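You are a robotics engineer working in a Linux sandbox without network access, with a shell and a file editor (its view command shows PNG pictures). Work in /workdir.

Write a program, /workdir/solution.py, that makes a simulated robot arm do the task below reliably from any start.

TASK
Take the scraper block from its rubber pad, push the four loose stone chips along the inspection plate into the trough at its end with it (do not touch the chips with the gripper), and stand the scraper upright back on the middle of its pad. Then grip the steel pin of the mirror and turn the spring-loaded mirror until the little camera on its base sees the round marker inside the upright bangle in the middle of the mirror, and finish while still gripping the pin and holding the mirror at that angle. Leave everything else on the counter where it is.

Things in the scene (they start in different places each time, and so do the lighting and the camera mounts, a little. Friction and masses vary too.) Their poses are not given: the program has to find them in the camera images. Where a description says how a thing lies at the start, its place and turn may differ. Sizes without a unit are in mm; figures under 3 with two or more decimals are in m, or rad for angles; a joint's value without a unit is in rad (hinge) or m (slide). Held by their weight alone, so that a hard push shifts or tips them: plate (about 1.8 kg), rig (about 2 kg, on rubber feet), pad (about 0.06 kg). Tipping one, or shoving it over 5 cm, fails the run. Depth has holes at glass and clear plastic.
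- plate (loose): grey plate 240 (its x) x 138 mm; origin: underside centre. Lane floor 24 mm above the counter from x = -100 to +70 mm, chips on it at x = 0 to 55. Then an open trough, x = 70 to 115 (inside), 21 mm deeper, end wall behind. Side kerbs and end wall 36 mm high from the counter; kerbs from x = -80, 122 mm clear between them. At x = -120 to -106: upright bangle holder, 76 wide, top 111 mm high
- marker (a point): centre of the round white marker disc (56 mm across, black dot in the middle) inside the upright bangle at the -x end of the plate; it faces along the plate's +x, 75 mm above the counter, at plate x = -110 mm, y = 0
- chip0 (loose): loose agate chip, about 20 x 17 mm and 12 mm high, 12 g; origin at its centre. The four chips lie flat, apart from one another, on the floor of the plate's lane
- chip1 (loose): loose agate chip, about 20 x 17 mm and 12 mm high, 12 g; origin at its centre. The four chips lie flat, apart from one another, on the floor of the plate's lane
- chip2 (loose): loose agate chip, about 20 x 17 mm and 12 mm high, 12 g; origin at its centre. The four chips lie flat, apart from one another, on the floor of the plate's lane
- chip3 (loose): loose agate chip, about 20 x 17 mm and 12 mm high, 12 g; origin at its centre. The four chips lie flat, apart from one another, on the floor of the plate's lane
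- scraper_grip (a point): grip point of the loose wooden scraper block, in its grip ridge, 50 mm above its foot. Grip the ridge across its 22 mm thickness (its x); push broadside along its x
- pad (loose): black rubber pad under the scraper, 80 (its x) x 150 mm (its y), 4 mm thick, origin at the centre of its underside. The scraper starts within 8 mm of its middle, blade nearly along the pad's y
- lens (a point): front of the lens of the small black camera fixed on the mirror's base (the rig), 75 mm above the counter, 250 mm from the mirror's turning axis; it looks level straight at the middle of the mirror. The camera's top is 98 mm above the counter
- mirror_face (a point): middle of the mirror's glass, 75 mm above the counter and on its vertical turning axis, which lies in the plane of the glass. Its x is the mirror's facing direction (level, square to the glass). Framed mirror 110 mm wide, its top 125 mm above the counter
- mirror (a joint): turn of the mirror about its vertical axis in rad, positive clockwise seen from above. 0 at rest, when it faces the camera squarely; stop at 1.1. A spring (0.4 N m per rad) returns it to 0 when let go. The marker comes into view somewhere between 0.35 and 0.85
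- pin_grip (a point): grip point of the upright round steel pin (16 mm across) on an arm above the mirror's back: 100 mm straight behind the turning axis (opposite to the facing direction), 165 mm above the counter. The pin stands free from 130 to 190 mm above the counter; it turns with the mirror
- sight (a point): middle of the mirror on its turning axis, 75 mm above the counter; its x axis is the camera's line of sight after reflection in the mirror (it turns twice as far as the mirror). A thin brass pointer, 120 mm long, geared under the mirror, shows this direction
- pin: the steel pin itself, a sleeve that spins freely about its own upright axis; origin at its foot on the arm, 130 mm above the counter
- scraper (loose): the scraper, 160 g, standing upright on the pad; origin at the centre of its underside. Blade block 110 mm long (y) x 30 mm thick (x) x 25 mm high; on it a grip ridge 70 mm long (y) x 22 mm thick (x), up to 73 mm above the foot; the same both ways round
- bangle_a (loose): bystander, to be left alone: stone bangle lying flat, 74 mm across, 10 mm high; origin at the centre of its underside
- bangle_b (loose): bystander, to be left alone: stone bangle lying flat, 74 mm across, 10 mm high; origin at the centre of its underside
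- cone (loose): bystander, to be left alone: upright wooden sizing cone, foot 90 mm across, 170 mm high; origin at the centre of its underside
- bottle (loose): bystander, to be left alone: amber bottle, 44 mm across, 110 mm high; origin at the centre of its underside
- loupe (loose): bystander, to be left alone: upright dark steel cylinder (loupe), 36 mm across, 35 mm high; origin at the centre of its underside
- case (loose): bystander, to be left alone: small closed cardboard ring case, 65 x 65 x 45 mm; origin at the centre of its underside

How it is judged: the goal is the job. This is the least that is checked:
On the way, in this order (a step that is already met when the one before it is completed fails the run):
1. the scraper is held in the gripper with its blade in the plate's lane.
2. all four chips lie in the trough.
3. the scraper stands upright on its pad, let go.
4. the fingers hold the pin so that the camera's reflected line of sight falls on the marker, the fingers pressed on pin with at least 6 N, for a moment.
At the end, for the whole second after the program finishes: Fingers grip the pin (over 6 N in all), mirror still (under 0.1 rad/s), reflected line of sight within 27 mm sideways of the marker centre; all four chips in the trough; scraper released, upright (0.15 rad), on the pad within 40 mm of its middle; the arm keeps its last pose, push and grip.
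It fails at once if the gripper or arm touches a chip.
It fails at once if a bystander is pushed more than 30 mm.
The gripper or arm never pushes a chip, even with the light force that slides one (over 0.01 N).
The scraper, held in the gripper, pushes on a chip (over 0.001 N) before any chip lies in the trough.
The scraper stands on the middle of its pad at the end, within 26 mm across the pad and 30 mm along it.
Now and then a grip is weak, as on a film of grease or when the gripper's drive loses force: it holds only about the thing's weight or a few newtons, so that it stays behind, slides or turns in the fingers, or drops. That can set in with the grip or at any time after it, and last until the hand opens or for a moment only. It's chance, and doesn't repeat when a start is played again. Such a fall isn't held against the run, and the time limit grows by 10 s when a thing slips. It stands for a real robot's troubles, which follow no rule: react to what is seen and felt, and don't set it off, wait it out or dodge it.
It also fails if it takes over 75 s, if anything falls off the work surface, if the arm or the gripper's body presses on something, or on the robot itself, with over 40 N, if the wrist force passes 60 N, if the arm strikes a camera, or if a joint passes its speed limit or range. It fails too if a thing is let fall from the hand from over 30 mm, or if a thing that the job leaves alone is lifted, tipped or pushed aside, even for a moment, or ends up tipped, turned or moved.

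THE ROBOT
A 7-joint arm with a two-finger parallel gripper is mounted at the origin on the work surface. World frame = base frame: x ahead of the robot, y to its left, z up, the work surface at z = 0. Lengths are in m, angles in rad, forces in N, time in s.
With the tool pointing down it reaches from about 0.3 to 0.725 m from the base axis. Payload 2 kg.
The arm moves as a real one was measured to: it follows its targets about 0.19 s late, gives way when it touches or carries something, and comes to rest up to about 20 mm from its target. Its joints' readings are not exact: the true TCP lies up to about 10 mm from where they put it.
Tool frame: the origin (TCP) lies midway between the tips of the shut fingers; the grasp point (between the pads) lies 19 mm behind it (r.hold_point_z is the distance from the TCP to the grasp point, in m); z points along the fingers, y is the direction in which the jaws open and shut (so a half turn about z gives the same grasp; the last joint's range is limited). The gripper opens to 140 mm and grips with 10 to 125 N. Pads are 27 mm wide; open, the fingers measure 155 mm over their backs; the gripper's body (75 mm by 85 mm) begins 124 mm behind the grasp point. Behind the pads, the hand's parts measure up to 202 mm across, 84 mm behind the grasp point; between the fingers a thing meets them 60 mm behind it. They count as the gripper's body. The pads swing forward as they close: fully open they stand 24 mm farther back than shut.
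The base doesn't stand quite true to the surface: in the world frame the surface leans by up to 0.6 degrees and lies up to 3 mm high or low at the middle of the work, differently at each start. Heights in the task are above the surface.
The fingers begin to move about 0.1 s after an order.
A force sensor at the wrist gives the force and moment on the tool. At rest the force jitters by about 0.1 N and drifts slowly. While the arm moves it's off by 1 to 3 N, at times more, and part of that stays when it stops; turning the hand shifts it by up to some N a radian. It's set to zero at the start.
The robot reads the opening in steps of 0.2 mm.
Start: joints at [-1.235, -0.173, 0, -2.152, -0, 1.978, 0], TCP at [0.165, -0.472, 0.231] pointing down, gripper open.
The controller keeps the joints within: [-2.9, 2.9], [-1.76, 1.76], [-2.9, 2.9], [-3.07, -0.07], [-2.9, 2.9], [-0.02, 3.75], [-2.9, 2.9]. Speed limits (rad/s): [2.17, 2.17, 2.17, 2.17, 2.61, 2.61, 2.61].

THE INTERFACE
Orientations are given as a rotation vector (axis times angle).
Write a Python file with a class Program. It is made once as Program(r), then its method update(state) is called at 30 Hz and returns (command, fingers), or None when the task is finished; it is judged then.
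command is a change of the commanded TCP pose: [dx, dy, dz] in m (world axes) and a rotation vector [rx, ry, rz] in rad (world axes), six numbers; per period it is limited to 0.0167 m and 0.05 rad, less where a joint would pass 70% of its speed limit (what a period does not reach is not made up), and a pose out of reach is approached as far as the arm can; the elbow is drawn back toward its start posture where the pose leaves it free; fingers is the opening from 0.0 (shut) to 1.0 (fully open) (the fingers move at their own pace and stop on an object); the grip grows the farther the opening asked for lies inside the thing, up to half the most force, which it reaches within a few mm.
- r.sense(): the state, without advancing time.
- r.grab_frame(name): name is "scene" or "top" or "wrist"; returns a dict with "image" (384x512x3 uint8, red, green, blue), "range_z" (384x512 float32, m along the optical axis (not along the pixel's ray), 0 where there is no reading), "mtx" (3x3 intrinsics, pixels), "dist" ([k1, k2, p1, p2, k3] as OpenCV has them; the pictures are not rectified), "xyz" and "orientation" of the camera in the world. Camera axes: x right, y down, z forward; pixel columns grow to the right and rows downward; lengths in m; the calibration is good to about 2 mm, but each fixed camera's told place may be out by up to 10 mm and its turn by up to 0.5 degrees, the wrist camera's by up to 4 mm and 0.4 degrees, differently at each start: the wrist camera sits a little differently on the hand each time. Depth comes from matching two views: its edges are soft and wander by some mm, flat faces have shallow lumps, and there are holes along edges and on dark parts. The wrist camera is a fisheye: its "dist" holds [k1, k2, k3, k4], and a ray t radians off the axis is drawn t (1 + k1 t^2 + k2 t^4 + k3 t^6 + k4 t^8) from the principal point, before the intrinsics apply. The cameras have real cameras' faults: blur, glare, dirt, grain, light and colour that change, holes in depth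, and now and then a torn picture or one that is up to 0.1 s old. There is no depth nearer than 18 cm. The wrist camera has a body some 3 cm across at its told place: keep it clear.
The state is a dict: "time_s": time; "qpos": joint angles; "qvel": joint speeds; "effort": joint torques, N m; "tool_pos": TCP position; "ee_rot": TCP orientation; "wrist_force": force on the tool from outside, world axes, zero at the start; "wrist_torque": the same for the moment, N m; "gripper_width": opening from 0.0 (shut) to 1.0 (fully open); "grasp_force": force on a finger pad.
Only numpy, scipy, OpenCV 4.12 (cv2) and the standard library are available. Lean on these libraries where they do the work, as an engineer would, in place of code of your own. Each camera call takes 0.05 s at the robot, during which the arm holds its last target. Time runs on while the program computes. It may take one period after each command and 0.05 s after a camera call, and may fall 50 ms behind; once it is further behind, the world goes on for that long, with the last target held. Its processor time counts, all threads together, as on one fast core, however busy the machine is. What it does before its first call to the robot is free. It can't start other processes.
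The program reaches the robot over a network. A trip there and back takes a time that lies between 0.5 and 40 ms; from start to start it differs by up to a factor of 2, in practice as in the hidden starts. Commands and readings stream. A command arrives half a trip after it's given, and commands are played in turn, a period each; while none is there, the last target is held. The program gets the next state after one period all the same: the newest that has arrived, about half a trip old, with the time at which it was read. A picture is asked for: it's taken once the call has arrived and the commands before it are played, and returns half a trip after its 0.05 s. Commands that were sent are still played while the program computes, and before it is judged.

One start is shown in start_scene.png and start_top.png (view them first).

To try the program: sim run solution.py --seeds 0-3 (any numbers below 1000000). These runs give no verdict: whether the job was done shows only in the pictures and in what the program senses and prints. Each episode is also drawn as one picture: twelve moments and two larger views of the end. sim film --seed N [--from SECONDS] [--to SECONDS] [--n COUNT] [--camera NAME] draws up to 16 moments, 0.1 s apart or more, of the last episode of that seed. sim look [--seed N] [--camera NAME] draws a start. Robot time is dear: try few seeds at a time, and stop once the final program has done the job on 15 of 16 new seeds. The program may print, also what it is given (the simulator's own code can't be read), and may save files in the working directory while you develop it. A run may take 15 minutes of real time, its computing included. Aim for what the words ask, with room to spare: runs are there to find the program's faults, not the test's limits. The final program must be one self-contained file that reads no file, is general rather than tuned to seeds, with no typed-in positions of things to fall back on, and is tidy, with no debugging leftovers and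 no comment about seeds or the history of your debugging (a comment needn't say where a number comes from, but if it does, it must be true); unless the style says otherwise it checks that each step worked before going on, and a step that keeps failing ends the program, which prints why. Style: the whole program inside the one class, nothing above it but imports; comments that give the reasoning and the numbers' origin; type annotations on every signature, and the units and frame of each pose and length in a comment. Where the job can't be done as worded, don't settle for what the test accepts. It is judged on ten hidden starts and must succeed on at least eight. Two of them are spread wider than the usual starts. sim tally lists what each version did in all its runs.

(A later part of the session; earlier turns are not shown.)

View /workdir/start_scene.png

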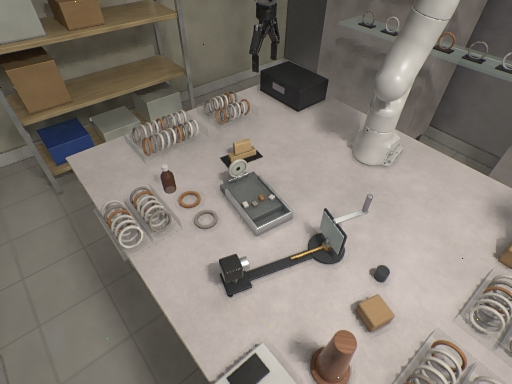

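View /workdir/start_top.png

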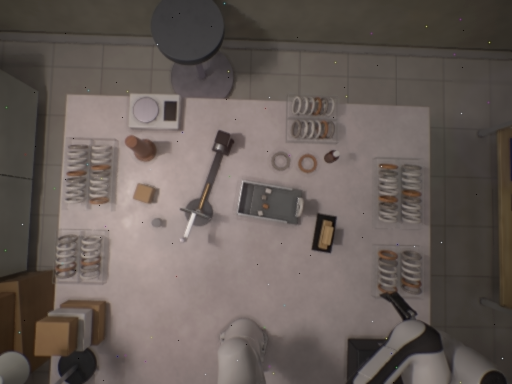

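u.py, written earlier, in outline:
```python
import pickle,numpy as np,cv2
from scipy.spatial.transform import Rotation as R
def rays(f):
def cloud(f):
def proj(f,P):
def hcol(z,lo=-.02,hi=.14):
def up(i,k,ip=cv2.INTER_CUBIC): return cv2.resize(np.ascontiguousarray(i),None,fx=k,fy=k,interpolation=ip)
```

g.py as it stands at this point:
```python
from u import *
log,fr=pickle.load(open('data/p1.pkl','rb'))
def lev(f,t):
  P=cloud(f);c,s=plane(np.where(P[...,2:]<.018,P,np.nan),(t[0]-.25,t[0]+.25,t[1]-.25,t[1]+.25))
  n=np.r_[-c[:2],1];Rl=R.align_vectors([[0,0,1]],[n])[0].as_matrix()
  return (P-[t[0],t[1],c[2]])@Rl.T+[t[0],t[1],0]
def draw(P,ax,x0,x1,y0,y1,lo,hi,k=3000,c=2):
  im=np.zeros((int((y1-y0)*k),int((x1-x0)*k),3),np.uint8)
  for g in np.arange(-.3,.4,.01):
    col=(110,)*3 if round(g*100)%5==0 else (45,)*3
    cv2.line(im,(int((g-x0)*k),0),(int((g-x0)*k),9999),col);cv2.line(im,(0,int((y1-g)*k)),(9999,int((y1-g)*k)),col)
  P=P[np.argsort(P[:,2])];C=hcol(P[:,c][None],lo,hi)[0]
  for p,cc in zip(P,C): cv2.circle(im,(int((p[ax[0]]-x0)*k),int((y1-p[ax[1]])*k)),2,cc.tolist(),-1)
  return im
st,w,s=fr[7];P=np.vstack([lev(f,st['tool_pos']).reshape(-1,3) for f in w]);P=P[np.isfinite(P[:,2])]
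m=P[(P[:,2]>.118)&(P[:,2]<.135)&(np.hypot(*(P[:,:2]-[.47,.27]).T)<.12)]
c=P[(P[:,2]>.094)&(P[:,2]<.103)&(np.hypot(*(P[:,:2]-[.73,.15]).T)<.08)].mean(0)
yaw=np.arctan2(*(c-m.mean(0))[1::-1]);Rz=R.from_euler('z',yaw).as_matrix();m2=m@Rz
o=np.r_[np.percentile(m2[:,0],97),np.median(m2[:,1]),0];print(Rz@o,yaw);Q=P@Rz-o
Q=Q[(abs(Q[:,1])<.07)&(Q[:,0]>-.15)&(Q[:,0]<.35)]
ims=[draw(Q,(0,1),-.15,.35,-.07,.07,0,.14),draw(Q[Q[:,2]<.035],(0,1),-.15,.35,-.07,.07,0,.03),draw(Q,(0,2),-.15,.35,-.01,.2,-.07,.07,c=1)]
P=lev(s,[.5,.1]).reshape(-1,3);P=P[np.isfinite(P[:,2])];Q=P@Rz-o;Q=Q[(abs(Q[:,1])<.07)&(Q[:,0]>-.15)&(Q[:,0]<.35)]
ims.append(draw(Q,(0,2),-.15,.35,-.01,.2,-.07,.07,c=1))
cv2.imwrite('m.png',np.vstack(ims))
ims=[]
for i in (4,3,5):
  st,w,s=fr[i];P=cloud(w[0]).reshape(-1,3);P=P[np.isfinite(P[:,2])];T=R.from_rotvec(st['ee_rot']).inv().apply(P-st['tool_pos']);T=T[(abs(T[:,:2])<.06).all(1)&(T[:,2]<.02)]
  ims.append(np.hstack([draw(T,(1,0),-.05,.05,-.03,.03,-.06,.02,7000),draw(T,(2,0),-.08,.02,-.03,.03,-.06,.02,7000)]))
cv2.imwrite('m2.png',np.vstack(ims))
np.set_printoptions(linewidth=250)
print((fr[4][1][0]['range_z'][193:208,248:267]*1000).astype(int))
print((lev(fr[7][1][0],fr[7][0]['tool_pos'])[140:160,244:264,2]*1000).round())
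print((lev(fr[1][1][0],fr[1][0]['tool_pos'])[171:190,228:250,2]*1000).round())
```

```bash
cd /workdir; cat > solution.py <<'E'
from __future__ import annotations

from collections import deque
from dataclasses import dataclass
from typing import Any, Callable, Generator, Sequence

import cv2
import numpy as np
from scipy import ndimage
from scipy.spatial.transform import Rotation


class Program:
    """Sweep the chips into the trough, put the scraper back, aim the mirror at the marker.

    The fixed cameras only say roughly where the things are. Every exact measurement comes from
    the wrist camera: a solid model is ray-cast and moved until it matches the depth picture.
    Things that must meet (blade and lane, line of sight and marker) are measured in one picture,
    so the errors of the joints and of the camera's mount cancel.

    Units are m, rad, N and s throughout. A pose is a 4x4 matrix. Frames:
      world    the robot's base frame, as its joint readings have it.
      counter  the world frame, tilted about the TCP and raised so that the counter, as last seen
               by the wrist camera, is z = 0.
      hand     the tool frame turned half round about its x, so that z points up the fingers.
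               The jaws open along y and the wrist camera sits on the -x side.
    The steps of the job are generators that yield one arm command per period.
    """

    class Failed(Exception):
        """A step did not work."""

    class Slipped(Failed):
        """The thing in the fingers is not held firmly."""

    @dataclass
    class View:
        """A depth picture in the counter frame."""
        eye: np.ndarray     # camera position, m
        rays: np.ndarray    # per pixel: m travelled per m of depth
        points: np.ndarray  # per pixel: surface point, m; NaN without a reading

    # A solid is (x0, x1, y0, y1, z0, z1, axis): bounds in m in its thing's frame. It is a box if
    # axis is None, else the cylinder along that axis which fills the bounds. Sizes come from the
    # task's text; those it does not give were read off wrist depth pictures.
    # Scraper and pad: origin under the middle, x along the LONG side, like the hand holding it.
    SCRAPER = ((-.055, .055, -.015, .015, 0, .025, None),      # blade
               (-.035, .035, -.011, .011, .025, .073, None))   # grip ridge
    PAD = ((-.075, .075, -.040, .040, 0, .004, None),)
    # Plate: origin under the middle, x towards the trough.
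    PLATE = ((-.100, .070, -.069, .069, 0, .024, None),        # lane floor
             (.070, .115, -.069, .069, 0, .003, None),         # trough floor
             (-.080, .120, .061, .069, 0, .036, None),         # kerbs
             (-.080, .120, -.069, -.061, 0, .036, None),
             (.115, .120, -.069, .069, 0, .036, None),         # end wall
             (-.120, -.100, -.069, .069, 0, .024, None),       # shelf, foot and ring of the holder
             (-.120, -.100, -.030, .030, .024, .038, None),
             (-.118, -.106, -.037, .037, .037, .111, 0))
    # Rig, mirror and pointer: origin on the counter under the turning axis, x where each faces.
    RIG = ((-.052, .052, -.052, .052, 0, .010, 2),             # disc
           (0, .250, -.015, .015, 0, .008, None),              # rail
           (.250, .320, -.035, .035, 0, .010, None),           # camera's foot, body and lens
           (.270, .316, -.025, .025, .052, .098, None),
           (.250, .270, -.016, .016, .059, .091, 0))
    MIRROR = ((-.009, 0, -.055, .055, .025, .125, None),       # framed glass
              (-.108, -.002, -.009, .009, .122, .130, None),   # arm
              (-.108, -.092, -.008, .008, .130, .190, 2))      # pin
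    POINTER = ((0, .120, -.0025, .0025, .017, .020, None),)

    PAD_TOP = 0.004      # m above the counter
    LANE_FLOOR = 0.024   # m above the counter
    BLADE_GAP = 0.003    # m over the floor: no drag on the plate, yet low on the 12 mm chips
    CARRY_Z = 0.052      # m, foot above the counter: clears the 36 mm kerbs by 16 mm
    LANE_START = -0.048  # m, plate x of the blade's middle: 20 mm short of the nearest chip
    LANE_END = 0.067     # m, plate x: the blade's face is then 12 mm past the trough's edge
    MARKER = np.array([-0.110, 0, 0.075, 1])  # m, plate frame, homogeneous
    RIDGE_GRIP = 0.052   # m above the foot: the grip point, plus 2 mm to keep the tips off the blade
    PIN_RADIUS = 0.100   # m from the mirror's axis to the pin
    PIN_GRIP = 0.165     # m above the counter
    LOOK_Z = 0.130       # m, TCP above the counter: over the holder (111 mm) and bottle (110 mm)
    TRAVEL_Z = 0.225     # m, TCP above the counter: over the tallest thing, the 190 mm pin
    AIM_TOLERANCE = 0.006  # m sideways at the marker, of the 27 mm allowed

    STROKE = 0.140       # m, full opening of the fingers
    OPENING = 0.056      # m: 17 mm to spare on each side of the ridge, yet slim beside the holder
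    FIRM_GRIP = 10.0     # N on a pad: the least that a healthy grip gives
    BUMP = 12.0          # N at the wrist: well over the sensor's 3 N error in motion
    PERIOD = 1 / 30      # s
    CELL = 0.004         # m, cell of the height maps: about one pixel of the top camera
    MAP_CENTRE = np.array([0.45, 0.0])  # m, counter frame: the survey spans the reach ahead
    MAP_HALF = np.array([0.44, 0.64])   # m

    def __init__(self, r: Any) -> None:
        self.r = r
        self.job = self._job()
        self.state: dict[str, Any] = {}
        self.pixel_rays: dict[str, np.ndarray] = {}  # per camera, camera frame, z = 1
        self.to_counter = np.eye(4)     # pose of the world in the counter frame
        self.level = Rotation.identity()  # its turn, and ...
        self.ground = 0.0               # ... the world z (m) of the counter under the TCP
        self.mount = np.eye(4)          # told pose of the wrist camera, hand frame
        self.mount_error = np.zeros(3)  # m, hand frame: told minus true place of that camera
        self.heights = np.zeros((0, 0))  # m above the counter, per cell of the survey
        self.plate = self.pad = self.scraper = self.rig = np.eye(4)  # poses, counter frame
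        self.in_hand = np.eye(4)        # pose of the held scraper, hand frame
        self.swept = False

        self.goal = np.zeros(6)         # hand: x, y, z (m), yaw, pitch, roll (rad), counter frame
        self.sent = self.expected = np.eye(4)  # commanded and predicted hand pose, world frame
        self.recent: deque[np.ndarray] = deque(maxlen=4)  # latest goals as poses, world frame
        self.trim = np.zeros(6)         # integral term: m and rad, world axes
        self.error = np.zeros(6)        # goal minus hand: m and rad, world axes
        self.opening = self.OPENING     # m asked of the fingers
        self.holding = False            # whether a loss of grip force is a slip
        self.free_force: np.ndarray | None = None  # N, world axes: the sensor's zero on the pin

    def update(self, state: dict[str, Any]) -> tuple[np.ndarray, float] | None:
        """Advance the job by one period."""
        self.state = state
        try:
            return next(self.job), self.opening / self.STROKE
        except StopIteration:
            return None
        except self.Failed as reason:
            self._say(f"giving up: {reason}")
            return None

    def _say(self, text: str) -> None:
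        print(f"{self.state['time_s']:5.1f} s  {text}")

    # ------------------------------------------------------------------ the job

    def _job(self) -> Generator:
        self.sent = self.expected = self._hand_in_world()
        self.goal = self._coordinates(self.sent)
        self.mount = np.linalg.inv(self.sent) @ self._camera_pose(self.r.grab_frame("wrist"))
        self._survey()
        yield from self._retry(self._find_scraper, 3)
        yield from self._retry(self._use_scraper, 5, self._recover_scraper)
        yield from self._retry(self._aim_mirror, 4, self._release_pin)

    def _retry(self, step: Callable[[], Generator], tries: int,
               recover: Callable[[], Generator] | None = None) -> Generator:
        """Run a step until it works, recovering in between; fail once the tries are used up."""
        for attempt in range(tries):
            try:
                if attempt and recover:
                    yield from recover()
                yield from step()
                return
            except self.Failed as reason:
                if attempt == tries - 1:
                    raise
                self._say(f"{reason}; trying again")

    def _survey(self) -> None:
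        """Find plate, scraper and rig to a cm or two with the fixed cameras."""
        top, side = (self._height_map(self._fixed_view(name), self.MAP_CENTRE, self.MAP_HALF)
                     for name in ("top", "scene"))
        # Each camera may be 10 mm and 0.5 degrees out, so the maps are registered before merging.
        reach = 9  # cells
        a, b = (np.clip(np.nan_to_num(m), 0, 0.1) for m in (top, side))
        match = cv2.matchTemplate(a, b[reach:-reach, reach:-reach], cv2.TM_CCOEFF)
        shift = np.array(np.unravel_index(match.argmax(), match.shape)) - reach
        self.heights = np.where(np.isnan(top), np.roll(side, shift, (0, 1)), top)
        yaws = np.arange(0, 2 * np.pi, np.pi / 36)
        self.plate = self._search(self.heights, self.MAP_CENTRE, self.PLATE, yaws)
        self.rig = self._search(self.heights, self.MAP_CENTRE, self.RIG + self.MIRROR, yaws)
        self.scraper = self._search(self.heights, self.MAP_CENTRE, self.SCRAPER, yaws[:36],
                                    self.PAD_TOP)

    # ------------------------------------------------------------------ scraper and chips

    def _find_scraper(self) -> Generator:
        """Hover over the scraper and measure it, its pad and the plate."""
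        x, y = self.scraper[:2, 3]
        yaw = self._yaw(self._facing_out(self.scraper))
        yield from self._move(self._pose(x, y, self.TRAVEL_Z, yaw),
                              self._pose(x, y, self.LOOK_Z, yaw), speed=0.4)
        yield from self._settle(0.004)
        self._calibrate_mount()
        view = self._look()
        self.plate = self._locate(view, self.PLATE, self.plate, "plate")
        self.scraper = self._facing_out(self._locate(view, self.SCRAPER, self.scraper, "scraper"))
        under = self.scraper @ self._pose(z=-self.PAD_TOP)
        pad, _ = self._fit_pose(view, self.PAD, under, [(self.scraper, self.SCRAPER)])
        # Black rubber may give little depth. The scraper starts within 8 mm of the pad's middle,
        # so a fit far from there is a worse guess than the scraper's own place.
        self.pad = pad if self._distance(pad, under) < 0.014 else under

    def _use_scraper(self) -> Generator:
        """From wherever the scraper stands: sweep if that is still to do, then put it back."""
        if self.swept and self._scraper_is_home():
            return
        yield from self._grip_scraper()
        if not self.swept:
            yield from self._carry(self._in_lane(self.LANE_START))
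            yield from self._sweep()
        yield from self._carry(self.pad)
        yield from self._set_down(self._at_height(self.pad, self.PAD_TOP))
        yield from self._back_off()
        if not self._scraper_is_home():
            raise self.Failed("the scraper does not stand on the middle of its pad")
        self._say(f"scraper back, {1e3 * self._distance(self.scraper, self.pad):.0f} mm "
                  "from the middle of its pad")

    def _scraper_is_home(self) -> bool:
        """Within half of what is allowed: 26 mm off the pad's middle and 0.15 rad of tilt."""
        return self._distance(self.scraper, self.pad) < 0.013 and self.scraper[2, 2] > np.cos(0.075)

    def _grip_scraper(self) -> Generator:
        if self.scraper[2, 2] < np.cos(0.7):
            raise self.Failed("the scraper has fallen over")
        grasp = self.scraper @ self._pose(z=self.RIDGE_GRIP - self.r.hold_point_z)
        yield from self._move(grasp @ self._pose(z=0.055))  # tips 15 mm above the ridge
        yield from self._settle(0.004)
        yield from self._move(grasp, speed=0.14, guarded=True)
        yield from self._settle(0.002)
        yield from self._close(0.022, "scraper")
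        # The pads square the ridge up; only its slide and turn in their plane are left to measure.
        x, _, z, _, pitch, _ = self._coordinates(np.linalg.inv(self._hand()) @ self.scraper)
        self.in_hand = self._pose(x, 0, z, 0, pitch)
        self.in_hand = self._measure_in_hand(self._look())

    def _measure_in_hand(self, view: Program.View) -> np.ndarray:
        """Pose of the held scraper in the hand frame."""
        hand = self._hand()

        def moved(p: np.ndarray) -> np.ndarray:  # p: x, y, z (m) and pitch (rad), hand frame
            return self._pose(*p[:3], 0, p[3]) @ self.in_hand

        p, match = self._fit(view, lambda p: [(hand @ moved(p), self.SCRAPER)], [1, 1, 1, 20],
                             self._furniture())
        if match < 0.5:
            raise self.Slipped("the scraper is not seen in the fingers")
        return moved(p)

    def _check_hold(self) -> Program.View:
        """Look, and make sure that the scraper has not slid or turned in the fingers."""
        view = self._look()
        before, self.in_hand = self.in_hand, self._measure_in_hand(view)
        change = self._difference(self.in_hand, before)
        if np.linalg.norm(change[:3]) > 0.004 or np.linalg.norm(change[3:]) > 0.07:
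            raise self.Slipped("the scraper has slid in the fingers")
        return view

    def _furniture(self) -> list[tuple]:
        """What the scraper can stand on besides the counter, as (pose, solids), counter frame."""
        return [(self.plate, self.PLATE), (self.pad, self.PAD)]

    def _in_lane(self, x: float) -> np.ndarray:
        """Pose (counter frame) of the scraper at sweeping height across the lane, at plate x (m)."""
        return self._facing_out(
            self.plate @ self._pose(x, 0, self.LANE_FLOOR + self.BLADE_GAP, np.pi / 2))

    def _hand_for(self, scraper: np.ndarray) -> np.ndarray:
        """Hand pose that puts the held scraper at a pose; both in the counter frame."""
        return scraper @ np.linalg.inv(self.in_hand)

    def _route(self, start: np.ndarray, end: np.ndarray) -> list[np.ndarray]:
        """Scraper poses from above one pose to above another; all in the counter frame.

        A tool is best carried low, so the way leads round the bangle holder and over a kerb.
        Of the straight way and the ways round either side, the lowest and shortest is taken.
        """
        ways = [[start, end]]
        for side in (1, -1):
            corners = []
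            for pose in (start, end):
                local = np.linalg.inv(self.plate) @ pose
                # 135 mm: half the plate (69) and half the blade (55), with 11 to spare.
                local[1, 3] = side * max(side * local[1, 3], 0.135)
                corners.append(self.plate @ local)
            ways.append([start, *corners, end])

        def height(way: list[np.ndarray]) -> float:  # m above the counter that the foot needs
            swept = np.zeros(self.heights.shape, np.uint8)
            outline = np.array([[x, y, 0, 1] for x in (-.07, .07) for y in (-.035, .035)]).T
            for a, b in zip(way, way[1:]):
                xy = np.hstack([a @ outline, b @ outline])[:2].T
                cells = np.int32(np.round((xy - self.MAP_CENTRE + self.MAP_HALF) / self.CELL))
                cv2.fillConvexPoly(swept, cv2.convexHull(cells[:, ::-1].copy()), 1)
            return max(self.CARRY_Z, self._obstacles()[swept > 0].max() + 0.02)

        def cost(way: list[np.ndarray]) -> float:  # m; a cm of height weighs as 10 cm of way
            return 10 * height(way) + sum(map(self._distance, way, way[1:]))

        best = min(ways, key=cost)
        z = height(best)
        return [self._at_height(pose, z) for i, pose in enumerate(best)
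                if i == 0 or self._distance(pose, best[i - 1]) > 1e-4]

    def _obstacles(self) -> np.ndarray:
        """The survey's heights (m) of what is taller than the kerbs, less the scraper itself."""
        cells = np.stack(np.indices(self.heights.shape), -1)
        xy = cells * self.CELL + self.MAP_CENTRE - self.MAP_HALF
        on_pad = (abs((xy - self.pad[:2, 3]) @ self.pad[:2, :2]) < (0.075, 0.04)).all(-1)
        return np.where((self.heights > self.CARRY_Z) & ~on_pad, self.heights, 0)

    def _carry(self, place: np.ndarray) -> Generator:
        """Lift the held scraper and bring it above a pose (counter frame)."""
        for pose in self._route(self._hand() @ self.in_hand, place):
            yield from self._move(self._hand_for(pose), guarded=True)
            yield from self._settle(0.006)
            view = self._check_hold()
        self._track_plate(view)

    def _track_plate(self, view: Program.View) -> None:
        plate, match = self._fit_pose(view, self.PLATE, self.plate,
                                      [(self._hand() @ self.in_hand, self.SCRAPER)])
        if match < 0.5:
            raise self.Failed("the plate is not where it was")
        self.plate = plate

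    def _sweep(self) -> Generator:
        """Lower the blade into the lane, push the chips over the edge and draw back."""
        # The blade has only 6 mm to each kerb: line up first, and measure again at every stop.
        above = self._at_height(self._in_lane(self.LANE_START), self.CARRY_Z - 0.006)
        yield from self._move(self._hand_for(above), guarded=True)
        yield from self._settle(0.002)
        for extra in (0, 0.008):  # m farther on a second stroke
            for x in np.linspace(self.LANE_START, self.LANE_END + extra, 3):
                yield from self._move(self._hand_for(self._in_lane(x)), speed=0.08, guarded=True)
                yield from self._settle(0.002)
                self._track_plate(self._check_hold())
                blade = np.linalg.inv(self.plate) @ self._hand() @ self.in_hand
                if blade[2, 3] > self.LANE_FLOOR + 0.008:
                    raise self.Failed("the blade is not down in the lane")
            # Drawing back at kerb height, the blade cannot drag a stray chip with it.
            back = self._at_height(self._in_lane(self.LANE_START), self.LANE_FLOOR + 0.006)
            yield from self._move(self._hand_for(back), speed=0.16, guarded=True)
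            yield from self._settle(0.004)
            view = self._check_hold()
            self._track_plate(view)
            in_lane, in_trough = self._count_chips(view)
            self._say(f"chips seen by area: {in_lane:.1f} in the lane, {in_trough:.1f} in the trough")
            if in_lane < 0.3:
                self.swept = True
                return
        raise self.Failed("chips are left in the lane")

    def _count_chips(self, view: Program.View) -> tuple[float, float]:
        """Raised area in the lane ahead of the blade and in the trough, in chips of 20 x 17 mm."""
        points = self._apply(np.linalg.inv(self.plate), view.points)
        x, y, z = np.moveaxis(points, -1, 0)
        counts = []
        for x0, x1, floor in ((self.LANE_START + 0.025, 0.068, self.LANE_FLOOR),
                              (0.073, 0.111, 0.003)):
            inside = (x > x0) & (x < x1) & (abs(y) < 0.056)
            share = np.sum(inside & (z > floor + 0.007)) / max(inside.sum(), 1)
            counts.append(share * (x1 - x0) * 0.112 / (0.020 * 0.017))
        return counts[0], counts[1]

    def _set_down(self, place: np.ndarray) -> Generator:
        """Stand the held scraper at a pose (counter frame); 1.5 mm of overtravel seats it."""
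        yield from self._move(self._hand_for(place @ self._pose(z=-0.0015)), speed=0.1, guarded=True)
        yield from self._settle(0.0025, 0.5)

    def _back_off(self) -> Generator:
        """Let go of the scraper, rise, and see how it stands."""
        yield from self._open()
        hand = self._hand()
        last = hand @ self.in_hand
        yield from self._move(self._at_height(hand, max(self.LOOK_Z, hand[2, 3] + 0.03)))
        yield from self._settle(0.005)
        self.scraper = self._refind_scraper(self._look(), last)

    def _recover_scraper(self) -> Generator:
        """Put the scraper down if it is still in the fingers, so that it can be gripped afresh."""
        self.holding = False
        if self.opening == 0 and self._width() > 0.015:
            try:
                yield from self._settle(0.006, 0.3)
                self.in_hand = self._measure_in_hand(self._look())
                here = self._hand() @ self.in_hand
                place = self._nearest_stand(here)
                if self._distance(place, here) > 0.004:
                    yield from self._move(*(self._hand_for(self._at_height(pose, self.CARRY_Z))
                                            for pose in (here, place)), guarded=True)
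                yield from self._set_down(place)
            except self.Failed as reason:
                self._say(f"while putting the scraper down: {reason}")
        yield from self._back_off()

    def _nearest_stand(self, here: np.ndarray) -> np.ndarray:
        """The pose nearest to a pose where the scraper can stand; both in the counter frame."""
        x = (np.linalg.inv(self.plate) @ here)[0, 3]
        lane = self._at_height(self._in_lane(np.clip(x, self.LANE_START, 0.05)), self.LANE_FLOOR)
        return min((lane, self._at_height(self.pad, self.PAD_TOP)),
                   key=lambda place: self._distance(place, here))

    def _refind_scraper(self, view: Program.View, last: np.ndarray) -> np.ndarray:
        """Pose of the loose scraper, last known near a pose; both in the counter frame."""
        pose, match = self._fit_pose(view, self.SCRAPER, last, self._furniture(), free=True)
        if match < 0.7:
            raise self.Failed("the scraper is not to be seen")
        return pose

    # ------------------------------------------------------------------ mirror

    def _rig_bodies(self, rig: np.ndarray, angle: float) -> list[tuple]:
        """(pose, solids) of a rig at a pose (counter frame), its mirror turned clockwise (rad)."""
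        return [(rig, self.RIG), (rig @ self._pose(yaw=-angle), self.MIRROR),
                (rig @ self._pose(yaw=-2 * angle), self.POINTER)]

    def _aim(self) -> tuple[float, float]:
        """Mirror angle (rad) that shows the marker, half its bearing, and its distance (m)."""
        x, y = (np.linalg.inv(self.rig) @ self.plate @ self.MARKER)[:2]
        return -np.arctan2(y, x) / 2, np.hypot(x, y)

    def _measure_mirror(self, guess: float) -> float:
        """Measure rig and plate in one picture; return the mirror's angle (rad), near a guess."""
        view = self._look()

        def bodies(p: np.ndarray) -> list[tuple]:  # p: x, y (m), yaw, mirror turn (rad), rig frame
            return self._rig_bodies(self.rig @ self._pose(p[0], p[1], 0, p[2]), guess + p[3])

        p, match = self._fit(view, bodies, [1, 1, 5, 10])
        plate, plate_match = self._fit_pose(view, self.PLATE, self.plate, bodies(p))
        if min(match, plate_match) < 0.5:
            raise self.Failed("mirror and plate are not both in view")
        self.rig, self.plate = bodies(p)[0][0], plate
        return guess + p[3]

    def _aim_mirror(self) -> Generator:
        yield from self._grip_pin()
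        angle = 0.0
        for _ in range(8):
            turn = self._aim()[0] - angle
            yield from self._turn_mirror(turn)
            # After the program the arm only holds its last target, so judge it in that state.
            for _ in range(12):
                self._check_force()
                yield np.zeros(6)
            angle = self._measure_mirror(angle + turn)
            wanted, distance = self._aim()
            miss = 2 * (angle - wanted) * distance
            if abs(miss) < self.AIM_TOLERANCE:
                yield np.zeros(6)
                self._check_force()
                self._say(f"holding the mirror at {angle:.3f} rad, {1e3 * miss:+.0f} mm off the marker")
                return
        raise self.Failed("the line of sight does not come to rest on the marker")

    def _grip_pin(self) -> Generator:
        def over_pin(z: float) -> np.ndarray:  # hand pose, counter frame, TCP at height z (m)
            # The pin spins, so the hand need not turn with the mirror. It is set for the final
            # angle: the spring then presses on a pad, and the camera looks down on the mirror.
            x, y = (self.rig @ self._pose(-self.PIN_RADIUS))[:2, 3]
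            return self._pose(x, y, z, self._yaw(self.rig) - self._aim()[0] + np.pi)

        yield from self._move(self._at_height(self._hand(), self.TRAVEL_Z),
                              over_pin(self.TRAVEL_Z), speed=0.4)
        yield from self._settle(0.004)
        view = self._look()
        self.rig = self._locate(view, self.RIG + self.MIRROR + self.POINTER, self.rig, "mirror")
        self.plate = self._locate(view, self.PLATE, self.plate, "plate")
        if not 0.1 < self._aim()[0] < 1.1:
            raise self.Failed("the marker is outside the mirror's range")
        yield from self._move(over_pin(0.205))  # tips 15 mm above the pin
        yield from self._settle(0.004)
        grasp_z = self.PIN_GRIP - self.r.hold_point_z
        yield from self._move(over_pin(grasp_z), speed=0.12, guarded=True)
        yield from self._settle(0.002)
        # Closing off centre would rock the rig on its narrow foot, so centre once more.
        self._measure_mirror(0.0)
        yield from self._move(over_pin(grasp_z))
        yield from self._settle(0.001)
        self.free_force = self.state["wrist_force"].copy()
        yield from self._close(0.016, "pin")

    def _turn_mirror(self, turn: float) -> Generator:
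        """Lead the pin clockwise round the mirror's axis by an angle (rad)."""
        axis = self.rig[:3, 3]
        arm = self.goal[:3] - axis
        steps = int((0.3 + 3 * abs(turn)) / self.PERIOD)  # at most 6 cm/s at the pin
        for step in range(1, steps + 1):
            self.goal[:3] = axis + self._apply(self._pose(yaw=-turn * self._ease(step / steps)), arm)
            yield self._command()
            if np.linalg.norm(self.state["wrist_force"] - self.free_force) > self.BUMP + 3:
                raise self.Failed("the mirror resists more than its spring can")
        yield from self._settle(0.0005)

    def _release_pin(self) -> Generator:
        """Lead the mirror back so that it does not snap, and let go."""
        self.holding = False
        try:
            if self.free_force is not None:
                x, y = self._apply(np.linalg.inv(self.rig), self.goal[:3])[:2]
                yield from self._turn_mirror(-max(np.arctan2(y, -x) - 0.03, 0))
        except self.Failed as reason:
            self._say(f"while leading the mirror back: {reason}")
        yield from self._open()
        self.free_force = None

    # ------------------------------------------------------------------ arm and fingers

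    def _hand_in_world(self) -> np.ndarray:
        """Pose of the hand in the world frame."""
        return self._matrix(self.state["tool_pos"], Rotation.from_rotvec(self.state["ee_rot"])) \
            @ self._pose(roll=np.pi)

    def _hand(self) -> np.ndarray:
        """Pose of the hand in the counter frame."""
        hand = self._hand_in_world()
        return self._matrix(hand[:3, 3] - (0, 0, self.ground),
                            self.level * Rotation.from_matrix(hand[:3, :3]))

    def _width(self) -> float:
        """Gap between the pads, m."""
        return self.state["gripper_width"] * self.STROKE

    def _check_force(self) -> None:
        if self.holding and (self.state["grasp_force"] < self.FIRM_GRIP or self._width() < 0.011):
            raise self.Slipped(f"the grip has given way ({self.state['grasp_force']:.0f} N, "
                               f"{1e3 * self._width():.0f} mm)")

    def _command(self) -> np.ndarray:
        """One period's command (m and rad, world axes) that leads the hand to the goal.

        Friction leaves the arm many mm short, so a PI loop corrects it. The loop compares the
        hand with where its usual lag should put it (0.1 s of delay, then a 0.11 s time constant,
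        together the lag seen in free moves), so that it does not wind up while the hand travels.
        """
        self._check_force()
        hand = self._hand_in_world()
        goal = self._matrix(self.goal[:3] + (0, 0, self.ground),
                            self.level.inv() * Rotation.from_euler("ZYX", self.goal[3:]))
        self.recent.append(goal)
        self.expected = self._shifted(self.expected,
                                      0.24 * self._difference(self.recent[0], self.expected))
        lag = self._difference(self.expected, hand)
        self.error = self._difference(goal, hand)
        if self.free_force is not None:
            # On the pin only the way round the axis is free. In the other two directions the
            # hand yields to the force, 2 mm/s per N, lest it drag or tip the rig.
            along = np.cross((0, 0, 1), hand[:3, 3] - self.rig[:3, 3])
            free = np.outer(along, along) / (along @ along)
            force = self.state["wrist_force"] - self.free_force
            self.trim[:3] += 0.002 * self.PERIOD * (force - free @ force)
            lag[:3], self.error[:3] = free @ lag[:3], free @ self.error[:3]
        limit = np.repeat((0.025, 0.1), 3)
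        self.trim = np.clip(self.trim + 2.5 * self.PERIOD * lag, -limit, limit)
        command = self._difference(self._shifted(goal, 0.6 * lag + self.trim), self.sent)
        # Stay inside the interface's limits per period, so that `sent` remains the true target.
        command /= max(1, np.linalg.norm(command[:3]) / 0.0165, np.linalg.norm(command[3:]) / 0.049)
        self.sent = self._shifted(self.sent, command)
        return command

    def _move(self, *poses: np.ndarray, speed: float = 0.25, guarded: bool = False) -> Generator:
        """Lead the hand through poses (counter frame) at a peak speed (m/s), rounding corners.

        A guarded move stops and fails if the wrist feels a bump.
        """
        start, force = self.goal.copy(), self.state["wrist_force"].copy()
        legs = np.diff([start, *map(self._coordinates, poses)], axis=0)
        lengths = np.linalg.norm(legs[:, :3], axis=1)
        turns = np.linalg.norm(legs[:, 3:], axis=1)
        # The ease peaks at pi/2 times its mean speed. Also kept: 1.3 rad/s and 1 m/s^2.
        times = np.max([np.pi / 2 * lengths / speed, np.pi / 2 * turns / 1.3,
                        np.pi * np.sqrt(lengths / 2), np.full(len(legs), 0.1)], axis=0)
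        begins = np.r_[0, np.cumsum(times[:-1] - 0.5 * np.minimum(times[:-1], times[1:]))]
        for t in np.arange(0, begins[-1] + times[-1], self.PERIOD) + self.PERIOD:
            self.goal = start + self._ease((t - begins) / times) @ legs
            yield self._command()
            if guarded and np.linalg.norm(self.state["wrist_force"] - force) > self.BUMP:
                self.goal, self.trim = self._coordinates(self._hand()), np.zeros(6)
                raise self.Failed("the hand has bumped into something")

    def _settle(self, tolerance: float, patience: float = 1.2) -> Generator:
        """Wait, for at most `patience` (s), until the hand is within a tolerance (m) of the goal.

        A turn counts by how far it moves a point 0.1 m from the TCP.
        """
        calm = 0
        for _ in range(int(patience / self.PERIOD)):
            yield self._command()
            off = max(np.linalg.norm(self.error[:3]), 0.1 * np.linalg.norm(self.error[3:]))
            calm = calm + 1 if off < tolerance else 0
            if calm >= 3:
                return

    def _close(self, thickness: float, name: str) -> Generator:
        """Grip, and check that the pads press on something of that thickness (m)."""
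        self.opening = 0.0
        firm = 0
        for _ in range(36):
            yield self._command()
            firm = firm + 1 if self.state["grasp_force"] > self.FIRM_GRIP else 0
            if firm >= 6 and abs(self._width() - thickness) < 0.004:
                self.holding = True
                return
        raise self.Slipped(f"no firm grip on the {name} ({self.state['grasp_force']:.0f} N, "
                           f"{1e3 * self._width():.0f} mm)")

    def _open(self) -> Generator:
        self.holding, self.opening = False, self.OPENING
        for _ in range(45):
            yield self._command()
            if self._width() > self.OPENING - 0.004:
                return
        raise self.Failed("the fingers do not open")

    # ------------------------------------------------------------------ cameras

    def _camera_pose(self, frame: dict[str, Any]) -> np.ndarray:
        """Told pose of a picture's camera in the world frame."""
        return self._matrix(frame["xyz"], Rotation.from_rotvec(frame["orientation"]))

    def _grab(self, name: str) -> tuple[np.ndarray, np.ndarray]:
        """A camera's told pose (world frame) and each pixel's point (m, camera frame, or NaN)."""
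        frame = self.r.grab_frame(name)
        depth = frame["range_z"]
        if name not in self.pixel_rays:
            pixels = np.stack(np.indices(depth.shape)[::-1], -1).reshape(-1, 1, 2).astype(float)
            undistort = cv2.fisheye.undistortPoints if name == "wrist" else cv2.undistortPoints
            flat = undistort(pixels, np.asarray(frame["mtx"]), np.asarray(frame["dist"]))
            flat = np.clip(flat.reshape(*depth.shape, 2), -10, 10)  # the fisheye's rim diverges
            self.pixel_rays[name] = np.dstack([flat, np.ones(depth.shape)]).astype(np.float32)
        depth = np.where(depth > 0, depth, np.nan)
        return self._camera_pose(frame), self.pixel_rays[name] * depth[..., None]

    def _find_counter(self, points: np.ndarray, centre: np.ndarray) -> tuple[Rotation, float]:
        """The turn that levels the counter, and its z (m) at an x, y (m); all in the world frame."""
        points = points[::3, ::3].reshape(-1, 3)
        points = points[(np.linalg.norm(points[:, :2] - centre, axis=1) < 0.35)
                        & (abs(points[:, 2]) < 0.04)]
        if len(points) < 200:
            raise self.Failed("the counter is not in view")
        terms, z = np.c_[points[:, :2] - centre, np.ones(len(points))], points[:, 2]
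        off = abs(z - np.median(z))
        for width in (1, 1, 2, 3, 3):  # in median deviations: the better half first, then all noise
            keep = off <= width * np.median(off)
            plane = np.linalg.lstsq(terms[keep], z[keep], rcond=None)[0]
            off = abs(z - terms @ plane)
        return Rotation.from_rotvec([-plane[1], plane[0], 0]), plane[2]

    def _fixed_view(self, name: str) -> np.ndarray:
        """Points (m, counter frame) of a fixed camera; three pictures tame its 2 to 5 mm of noise."""
        poses, clouds = zip(*(self._grab(name) for _ in range(3)))
        points = self._apply(poses[0], np.ma.masked_invalid(clouds).mean(0).filled(np.nan))
        level, ground = self._find_counter(points, self.MAP_CENTRE)
        return self._apply(self._matrix(np.r_[self.MAP_CENTRE, 0], level),
                           points - np.r_[self.MAP_CENTRE, ground])

    def _calibrate_mount(self) -> None:
        """Correct the wrist camera's told place from where it sees the open, empty pads."""
        x, y, z = self._apply(self.mount, self._grab("wrist")[1]).reshape(-1, 3).T
        pads = (abs(x) < 0.022) & (abs(abs(y) - self._width() / 2) < 0.014) & (z > 0.01) & (z < 0.04)
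        if pads.sum() < 40:
            raise self.Failed("the wrist camera does not see the pads")
        edge = np.percentile(x[pads], 15)  # the pads' sides that face the camera
        faces = [y[pads & (x > edge + 0.003) & (side * y > 0)] for side in (1, -1)]
        if min(map(len, faces)) < 5:
            raise self.Failed("the wrist camera does not see both pads")
        self.mount_error = np.array([edge + 0.027 / 2, np.mean([np.median(f) for f in faces]), 0])

    def _look(self) -> Program.View:
        """Take a wrist picture with the hand at rest, and tie the counter frame to it."""
        camera, points = self._grab("wrist")
        mount = self._pose(*-self.mount_error) @ self.mount
        hand = camera @ np.linalg.inv(self.mount)
        points = self._apply(mount, points)
        # Blank the fingers and the soft fringe round them and round the larger holes.
        beside = abs(points[..., 1]) - self._width() / 2
        fingers = ((abs(points[..., 0]) < 0.017) & (beside > -0.001) & (beside < 0.04)
                   & (points[..., 2] > -0.003))
        kernel = np.ones((3, 3), np.uint8)
        holes = cv2.morphologyEx(np.uint8(np.isnan(beside)), cv2.MORPH_OPEN, kernel)
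        points[cv2.dilate(holes | fingers, kernel) > 0] = np.nan
        self.level, self.ground = self._find_counter(self._apply(hand, points), hand[:2, 3])
        hand = self._matrix(hand[:3, 3] - (0, 0, self.ground),
                            self.level * Rotation.from_matrix(hand[:3, :3]))
        camera = hand @ mount
        return self.View(camera[:3, 3], self.pixel_rays["wrist"] @ np.float32(camera[:3, :3].T),
                         self._apply(hand, points), hand)

    # ------------------------------------------------------------------ finding things

    def _height_map(self, points: np.ndarray, centre: np.ndarray, half: np.ndarray) -> np.ndarray:
        """Highest z (m, or NaN) per x, y cell within `half` of `centre` (m); counter frame."""
        points = points[np.isfinite(points[..., 2])]
        shape = np.round(2 * half / self.CELL).astype(int) + 1
        cells = np.round((points[:, :2] - centre + half) / self.CELL).astype(int)
        inside = ((cells >= 0) & (cells < shape)).all(1) & (points[:, 2] < self.TRAVEL_Z)
        heights = np.full(shape, np.nan, np.float32)
        np.fmax.at(heights, tuple(cells[inside].T), np.float32(points[inside, 2]))
        return heights

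    def _search(self, heights: np.ndarray, centre: np.ndarray, solids: tuple, yaws: np.ndarray,
                z: float = 0.0) -> np.ndarray:
        """Best pose (counter frame) of a thing at height z (m) in a height map round `centre` (m).

        Each flat top of the model, and a rim of counter round it, scores the share of its cells
        that have its height. The shares are multiplied, so a look-alike needs them all.
        """
        half = int(np.abs([solid[:4] for solid in solids]).max() * 1.2 / self.CELL) + 6
        grid = np.stack(np.mgrid[-half:half + 1, -half:half + 1], -1) * self.CELL
        eye = np.array([0, 0, 20.0])  # so high that the view is as good as parallel
        rays = np.dstack([grid / eye[2], -np.ones(grid.shape[:2])])
        model = np.round(self._render(eye, rays, [(self._pose(z=z), solids)]), 3)
        model[~ndimage.binary_dilation(model > 0, iterations=5)] = -1
        levels, counts = np.unique(model[model >= 0], return_counts=True)
        layers = [(np.nan_to_num(np.exp(-((heights - np.float32(level)) / 0.01) ** 2)),
                   np.float32(model == level) / np.float32(count))
                  for level, count in zip(levels, counts) if count >= 40]
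        best, pose = -1.0, np.eye(4)
        for yaw in yaws:
            turn = cv2.getRotationMatrix2D((half, half), np.degrees(yaw), 1)
            score = np.prod([0.05 + cv2.filter2D(near, -1, cv2.warpAffine(mask, turn, mask.shape),
                                                 borderType=cv2.BORDER_CONSTANT)
                             for near, mask in layers], axis=0)
            if score.max() > best:
                cell = np.unravel_index(score.argmax(), score.shape)
                xy = centre + (cell - (np.array(score.shape) - 1) / 2) * self.CELL
                best, pose = score.max(), self._pose(*xy, z, yaw)
        return pose

    def _locate(self, view: Program.View, solids: tuple, rough: np.ndarray, name: str) -> np.ndarray:
        """Exact pose of a standing thing from a pose a few cm out; both in the counter frame."""
        reach = np.abs([solid[:4] for solid in solids]).max() + 0.06
        half = np.full(2, round(reach / self.CELL) * self.CELL)
        heights = self._height_map(view.points, rough[:2, 3], half)
        near = self._search(heights, rough[:2, 3], solids,
                            self._yaw(rough) + np.linspace(-0.12, 0.12, 7), rough[2, 3])
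        pose, match = self._fit_pose(view, solids, near)
        if match < 0.5:
            raise self.Failed(f"the {name} is not where the fixed cameras put it")
        return pose

    def _fit_pose(self, view: Program.View, solids: tuple, guess: np.ndarray,
                  others: Sequence[tuple] = (), free: bool = False) -> tuple[np.ndarray, float]:
        """Refine a pose (counter frame): its x, y and yaw, or all six if free. See `_fit`."""
        def moved(p: np.ndarray) -> np.ndarray:  # p: m and rad in the thing's own frame
            return guess @ (self._pose(*p) if free else self._pose(p[0], p[1], 0, p[2]))

        turn = 1 / np.abs([solid[:4] for solid in solids]).max()
        scales = [1, 1, 1, turn, turn, turn] if free else [1, 1, turn]
        p, match = self._fit(view, lambda p: [(moved(p), solids)], scales, others)
        return moved(p), match

    def _fit(self, view: Program.View, bodies: Callable[[np.ndarray], list[tuple]],
             scales: Sequence[float], others: Sequence[tuple] = ()) -> tuple[np.ndarray, float]:
        """Find the parameters, from zero, at which a model looks like the picture.

        `bodies` turns parameters into (pose in the counter frame, solids) pairs; `others` are
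        such pairs that stay put; `scales` is each parameter's change that moves the model about
        1 m. Also returns the share of the model's pixels that match within 5 mm of height.
        A ray-cast picture changes in whole pixels, so this is Gauss-Newton on blurred pictures
        with differences a pixel wide, from coarse to fine.
        """
        p = np.zeros(len(scales))
        seen = self._render(view.eye, view.rays[::3, ::3], bodies(p)) > 1e-4
        rows, columns = np.nonzero(seen & np.isfinite(view.points[::3, ::3, 2]))
        if len(rows) < 4:
            return p, 0.0
        window = tuple(slice(max(3 * i.min() - 9, 0), 3 * i.max() + 10) for i in (rows, columns))
        rays, observed = view.rays[window], view.points[window][..., 2]
        valid = np.isfinite(observed)
        backdrop = self._render(view.eye, rays, others)
        near = valid & ndimage.binary_dilation(
            self._render(view.eye, rays, bodies(p)) > backdrop + 1e-4, iterations=7)
        if not near.any():
            return p, 0.0
        rays, observed, backdrop = rays[near], observed[near], backdrop[near]

        def draw(p: np.ndarray) -> np.ndarray:  # heights, m above the counter
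            return np.maximum(self._render(view.eye, rays, bodies(p)), backdrop)

        def blur(values: np.ndarray, sigma: float) -> np.ndarray:  # sigma in pixels
            image = np.zeros(near.shape, np.float32)
            image[near] = values
            return cv2.GaussianBlur(image, (0, 0), sigma)[near]

        for sigma, step in ((2, .004), (1.5, .003), (1, .002), (.8, .0015), (.8, .0015)):
            steps = np.diag(scales) * step
            slopes = np.stack([blur(draw(p + d) - draw(p - d), sigma) / 2 for d in steps], 1)
            residual = blur(observed - draw(p), sigma)
            # Flat faces are good to a mm or two and edges wander sideways, so a pixel's spread
            # grows with its slope. The residual's own square makes the weight a Cauchy one.
            weight = 1 / (step ** 2 + 0.5 * np.sum(slopes ** 2, 1) + residual ** 2)
            normal = slopes.T * weight
            p = p + steps @ np.linalg.solve(normal @ slopes + 0.5 * np.eye(len(p)), normal @ residual)
        model = draw(p)
        own = model > backdrop + 1e-4
        return p, np.sum(own & (abs(model - observed) < 0.005)) / max(own.sum(), 1)

    @staticmethod
    def _render(eye: np.ndarray, rays: np.ndarray, bodies: Sequence[tuple]) -> np.ndarray:
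        """Height (m) at which rays from `eye` (m) meet (pose, solids) pairs, else 0; counter frame."""
        flat = rays.reshape(-1, 3)
        nearest = np.full(len(flat), np.inf)
        with np.errstate(divide="ignore", invalid="ignore"):
            for pose, solids in bodies:
                start, way = (eye - pose[:3, 3]) @ pose[:3, :3], pose[:3, :3].T @ flat.T
                inverse = 1 / way
                for *bounds, axis in solids:
                    low, high = bounds[::2] - start, bounds[1::2] - start
                    a, b = low[:, None] * inverse, high[:, None] * inverse
                    enter, leave = np.minimum(a, b).max(0), np.maximum(a, b).min(0)
                    if axis is not None:
                        across = np.arange(3) != axis
                        centre, radius = (low + high)[across] / 2, (high - low)[across][0] / 2
                        square = np.sum(way[across] ** 2, 0)
                        middle = centre @ way[across] / square
                        chord = np.sqrt(middle ** 2 - (centre @ centre - radius ** 2) / square)
                        enter = np.maximum(enter, middle - chord)
                        leave = np.minimum(leave, middle + chord)
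                    nearest = np.where((enter < leave) & (enter > 0) & (enter < nearest),
                                       enter, nearest)
            heights = np.where(np.isfinite(nearest), eye[2] + nearest * flat[:, 2], 0)
        return heights.reshape(rays.shape[:-1])

    # ------------------------------------------------------------------ geometry

    @staticmethod
    def _matrix(position: Sequence[float], turn: Rotation) -> np.ndarray:
        """Pose from a position (m) and a turn, in the frame they are given in."""
        pose = np.eye(4)
        pose[:3, :3], pose[:3, 3] = turn.as_matrix(), position
        return pose

    @classmethod
    def _pose(cls, x: float = 0, y: float = 0, z: float = 0,
              yaw: float = 0, pitch: float = 0, roll: float = 0) -> np.ndarray:
        """Pose from a position (m) and turns (rad) about z, then the new y, then the new x."""
        return cls._matrix((x, y, z), Rotation.from_euler("ZYX", (yaw, pitch, roll)))

    @staticmethod
    def _coordinates(pose: np.ndarray) -> np.ndarray:
        """Inverse of `_pose`, with the yaw within a half turn of the bearing from the origin.

        For the hand that bearing is the middle of the last joint's range, so a move between such
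        yaws never leads through the joint's stop.
        """
        yaw, pitch, roll = Rotation.from_matrix(pose[:3, :3]).as_euler("ZYX")
        yaw = np.unwrap([np.arctan2(pose[1, 3], pose[0, 3]), yaw])[1]
        return np.r_[pose[:3, 3], yaw, pitch, roll]

    @staticmethod
    def _yaw(pose: np.ndarray) -> float:
        """Heading (rad) of a pose's x axis in the pose's parent frame."""
        return np.arctan2(pose[1, 0], pose[0, 0])

    @classmethod
    def _at_height(cls, pose: np.ndarray, z: float) -> np.ndarray:
        """A pose (counter frame) set upright at height z (m)."""
        return cls._pose(*pose[:2, 3], z, cls._yaw(pose))

    @classmethod
    def _facing_out(cls, pose: np.ndarray) -> np.ndarray:
        """Of a pose (counter frame) and its half turn, the one whose x points away from the base."""
        return pose if pose[:2, 0] @ pose[:2, 3] > 0 else pose @ cls._pose(yaw=np.pi)

    @staticmethod
    def _distance(a: np.ndarray, b: np.ndarray) -> float:
        """Level distance (m) between two poses in the counter frame."""
        return float(np.linalg.norm(a[:2, 3] - b[:2, 3]))

    @staticmethod
    def _difference(a: np.ndarray, b: np.ndarray) -> np.ndarray:
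        """Shift (m) and rotation vector (rad) from pose b to pose a, in their parent frame's axes."""
        return np.r_[a[:3, 3] - b[:3, 3], Rotation.from_matrix(a[:3, :3] @ b[:3, :3].T).as_rotvec()]

    @classmethod
    def _shifted(cls, pose: np.ndarray, change: np.ndarray) -> np.ndarray:
        """A pose after a shift (m) and rotation vector (rad) in its parent frame's axes."""
        return cls._matrix(pose[:3, 3] + change[:3],
                           Rotation.from_rotvec(change[3:]) * Rotation.from_matrix(pose[:3, :3]))

    @staticmethod
    def _apply(pose: np.ndarray, points: np.ndarray) -> np.ndarray:
        """Points (m) taken from a pose's own frame to its parent frame."""
        return points @ pose[:3, :3].T + pose[:3, 3]

    @staticmethod
    def _ease(share: float | np.ndarray) -> float | np.ndarray:
        """Share of the way at a share of the time: a half cosine, which starts and ends at rest."""
        return (1 - np.cos(np.pi * np.clip(share, 0, 1))) / 2
E
python3 - <<'E'
s=open('solution.py').read()
s=s.replace("NaN without a reading\n","NaN without a reading\n        hand: np.ndarray    # pose of the hand when the picture was taken\n")
s=s.replace('''in the hand frame."""
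        hand = self._hand()

''','''in the hand frame."""
''').replace("[(hand @ moved(p), self.SCRAPER)], [1, 1, 1, 20],\n                             self._furniture())","[(view.hand @ moved(p), self.SCRAPER)],\n                             [1, 1, 1, 20], self._furniture())")
s=s.replace("[(self._hand() @ self.in_hand, self.SCRAPER)])","[(view.hand @ self.in_hand, self.SCRAPER)])")
s=s.replace('''        self.to_counter = np.eye(4)     # pose of the world in the counter frame
        self.level = Rotation.identity()  # its turn, and ...
        self.ground = 0.0               # ... the world z''','''        self.level = Rotation.identity()  # turns world axes into counter axes
        self.ground = 0.0               # world z''')
open('solution.py','w').write(s)
E
cat > t1.py <<'E'
from u import *
import time
from solution import Program
class Fake:
    hold_point_z=.0188
    def __init__(s,d): s.d=d;s.i=0
    def grab_frame(s,n): s.i+=1;return s.d[n][s.i%len(s.d[n])]
C=lambda T:Program._coordinates(T)[[0,1,3]]
def start(i):
    d=pickle.load(open(f'data/s{i}.pkl','rb'));p=Program(Fake(d));p.state=d['state']
    p.mount=np.linalg.inv(p._hand_in_world())@p._camera_pose(d['wrist'][0]);return p,d
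if __name__=='__main__':
  ims=[]
  for i in range(8):
    p,d=start(i);t=time.process_time();p._survey();print(i,round(time.process_time()-t,2),C(p.plate),C(p.scraper),C(p.rig),np.round(p._aim(),3),C(np.linalg.inv(p.plate)@p.scraper))
    x,y,z=p._apply(p.mount,p._grab('wrist')[1]).reshape(-1,3).T;k=(abs(x)<.022)&(abs(abs(y)-.07)<.014)&(z>.025)&(z<.05);e=np.percentile(x[k],8);print('   ',e,[np.median(y[k&(x>e+.003)&(s*y>0)]) for s in(1,-1)])
    im=hcol(p.heights)
    for T,S in((p.plate,p.PLATE),(p.scraper,p.SCRAPER),(p.rig,p.RIG+p.MIRROR)):
      for s in S:
        q=p._apply(T,np.array([[s[0],s[2],0],[s[1],s[2],0],[s[1],s[3],0],[s[0],s[3],0]]))[:,:2]
        cv2.polylines(im,[np.int32(np.round((q-p.MAP_CENTRE+p.MAP_HALF)/p.CELL))[:,::-1].copy()],True,(255,255,255))
    ims.append(im)
  cv2.imwrite('m.png',up(np.vstack([np.hstack(ims[i:i+2]) for i in range(0,8,2)]),2,0))
  p,d=start(1);p._survey();log,fr=pickle.load(open('data/p1.pkl','rb'));o=[]
  for k,(st,w,s) in enumerate(fr):
    p.state=st;d['wrist']=w
    for rep in range(2):
      t=time.process_time();v=p._look();out=[round(time.process_time()-t,3)];B=[]
      for n,S in (('plate',p.PLATE),('scraper',p.SCRAPER),('rig',p.RIG+p.MIRROR+p.POINTER)):
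        if (n=='scraper' and k>1) or (n=='rig' and k<5): continue
        try:
          t=time.process_time();T=p._locate(v,S,getattr(p,n),n);t1=time.process_time();T2,m=p._fit_pose(v,S,T);out+=[n,C(T),C(T2)-C(T),round(float(m),2),round(t1-t,2),round(time.process_time()-t1,2)];B.append((T,S))
          if n=='scraper': P,m=p._fit_pose(v,p.PAD,T@p._pose(z=-.004),[(T,S)]);B.append((P,p.PAD));out+=[C(P)]
        except p.Failed as e: out.append(e)
      print(k,*out)
    if k in(1,2,6,7): o.append(up(hcol(v.points[...,2]-p._render(v.eye,v.rays,B),-.015,.015)[70:250,180:372],4,0))
  cv2.imwrite('m2.png',np.vstack([np.hstack(o[:2]),np.hstack(o[2:])]))
E
OMP_NUM_THREADS=1 python3 t1.py
```

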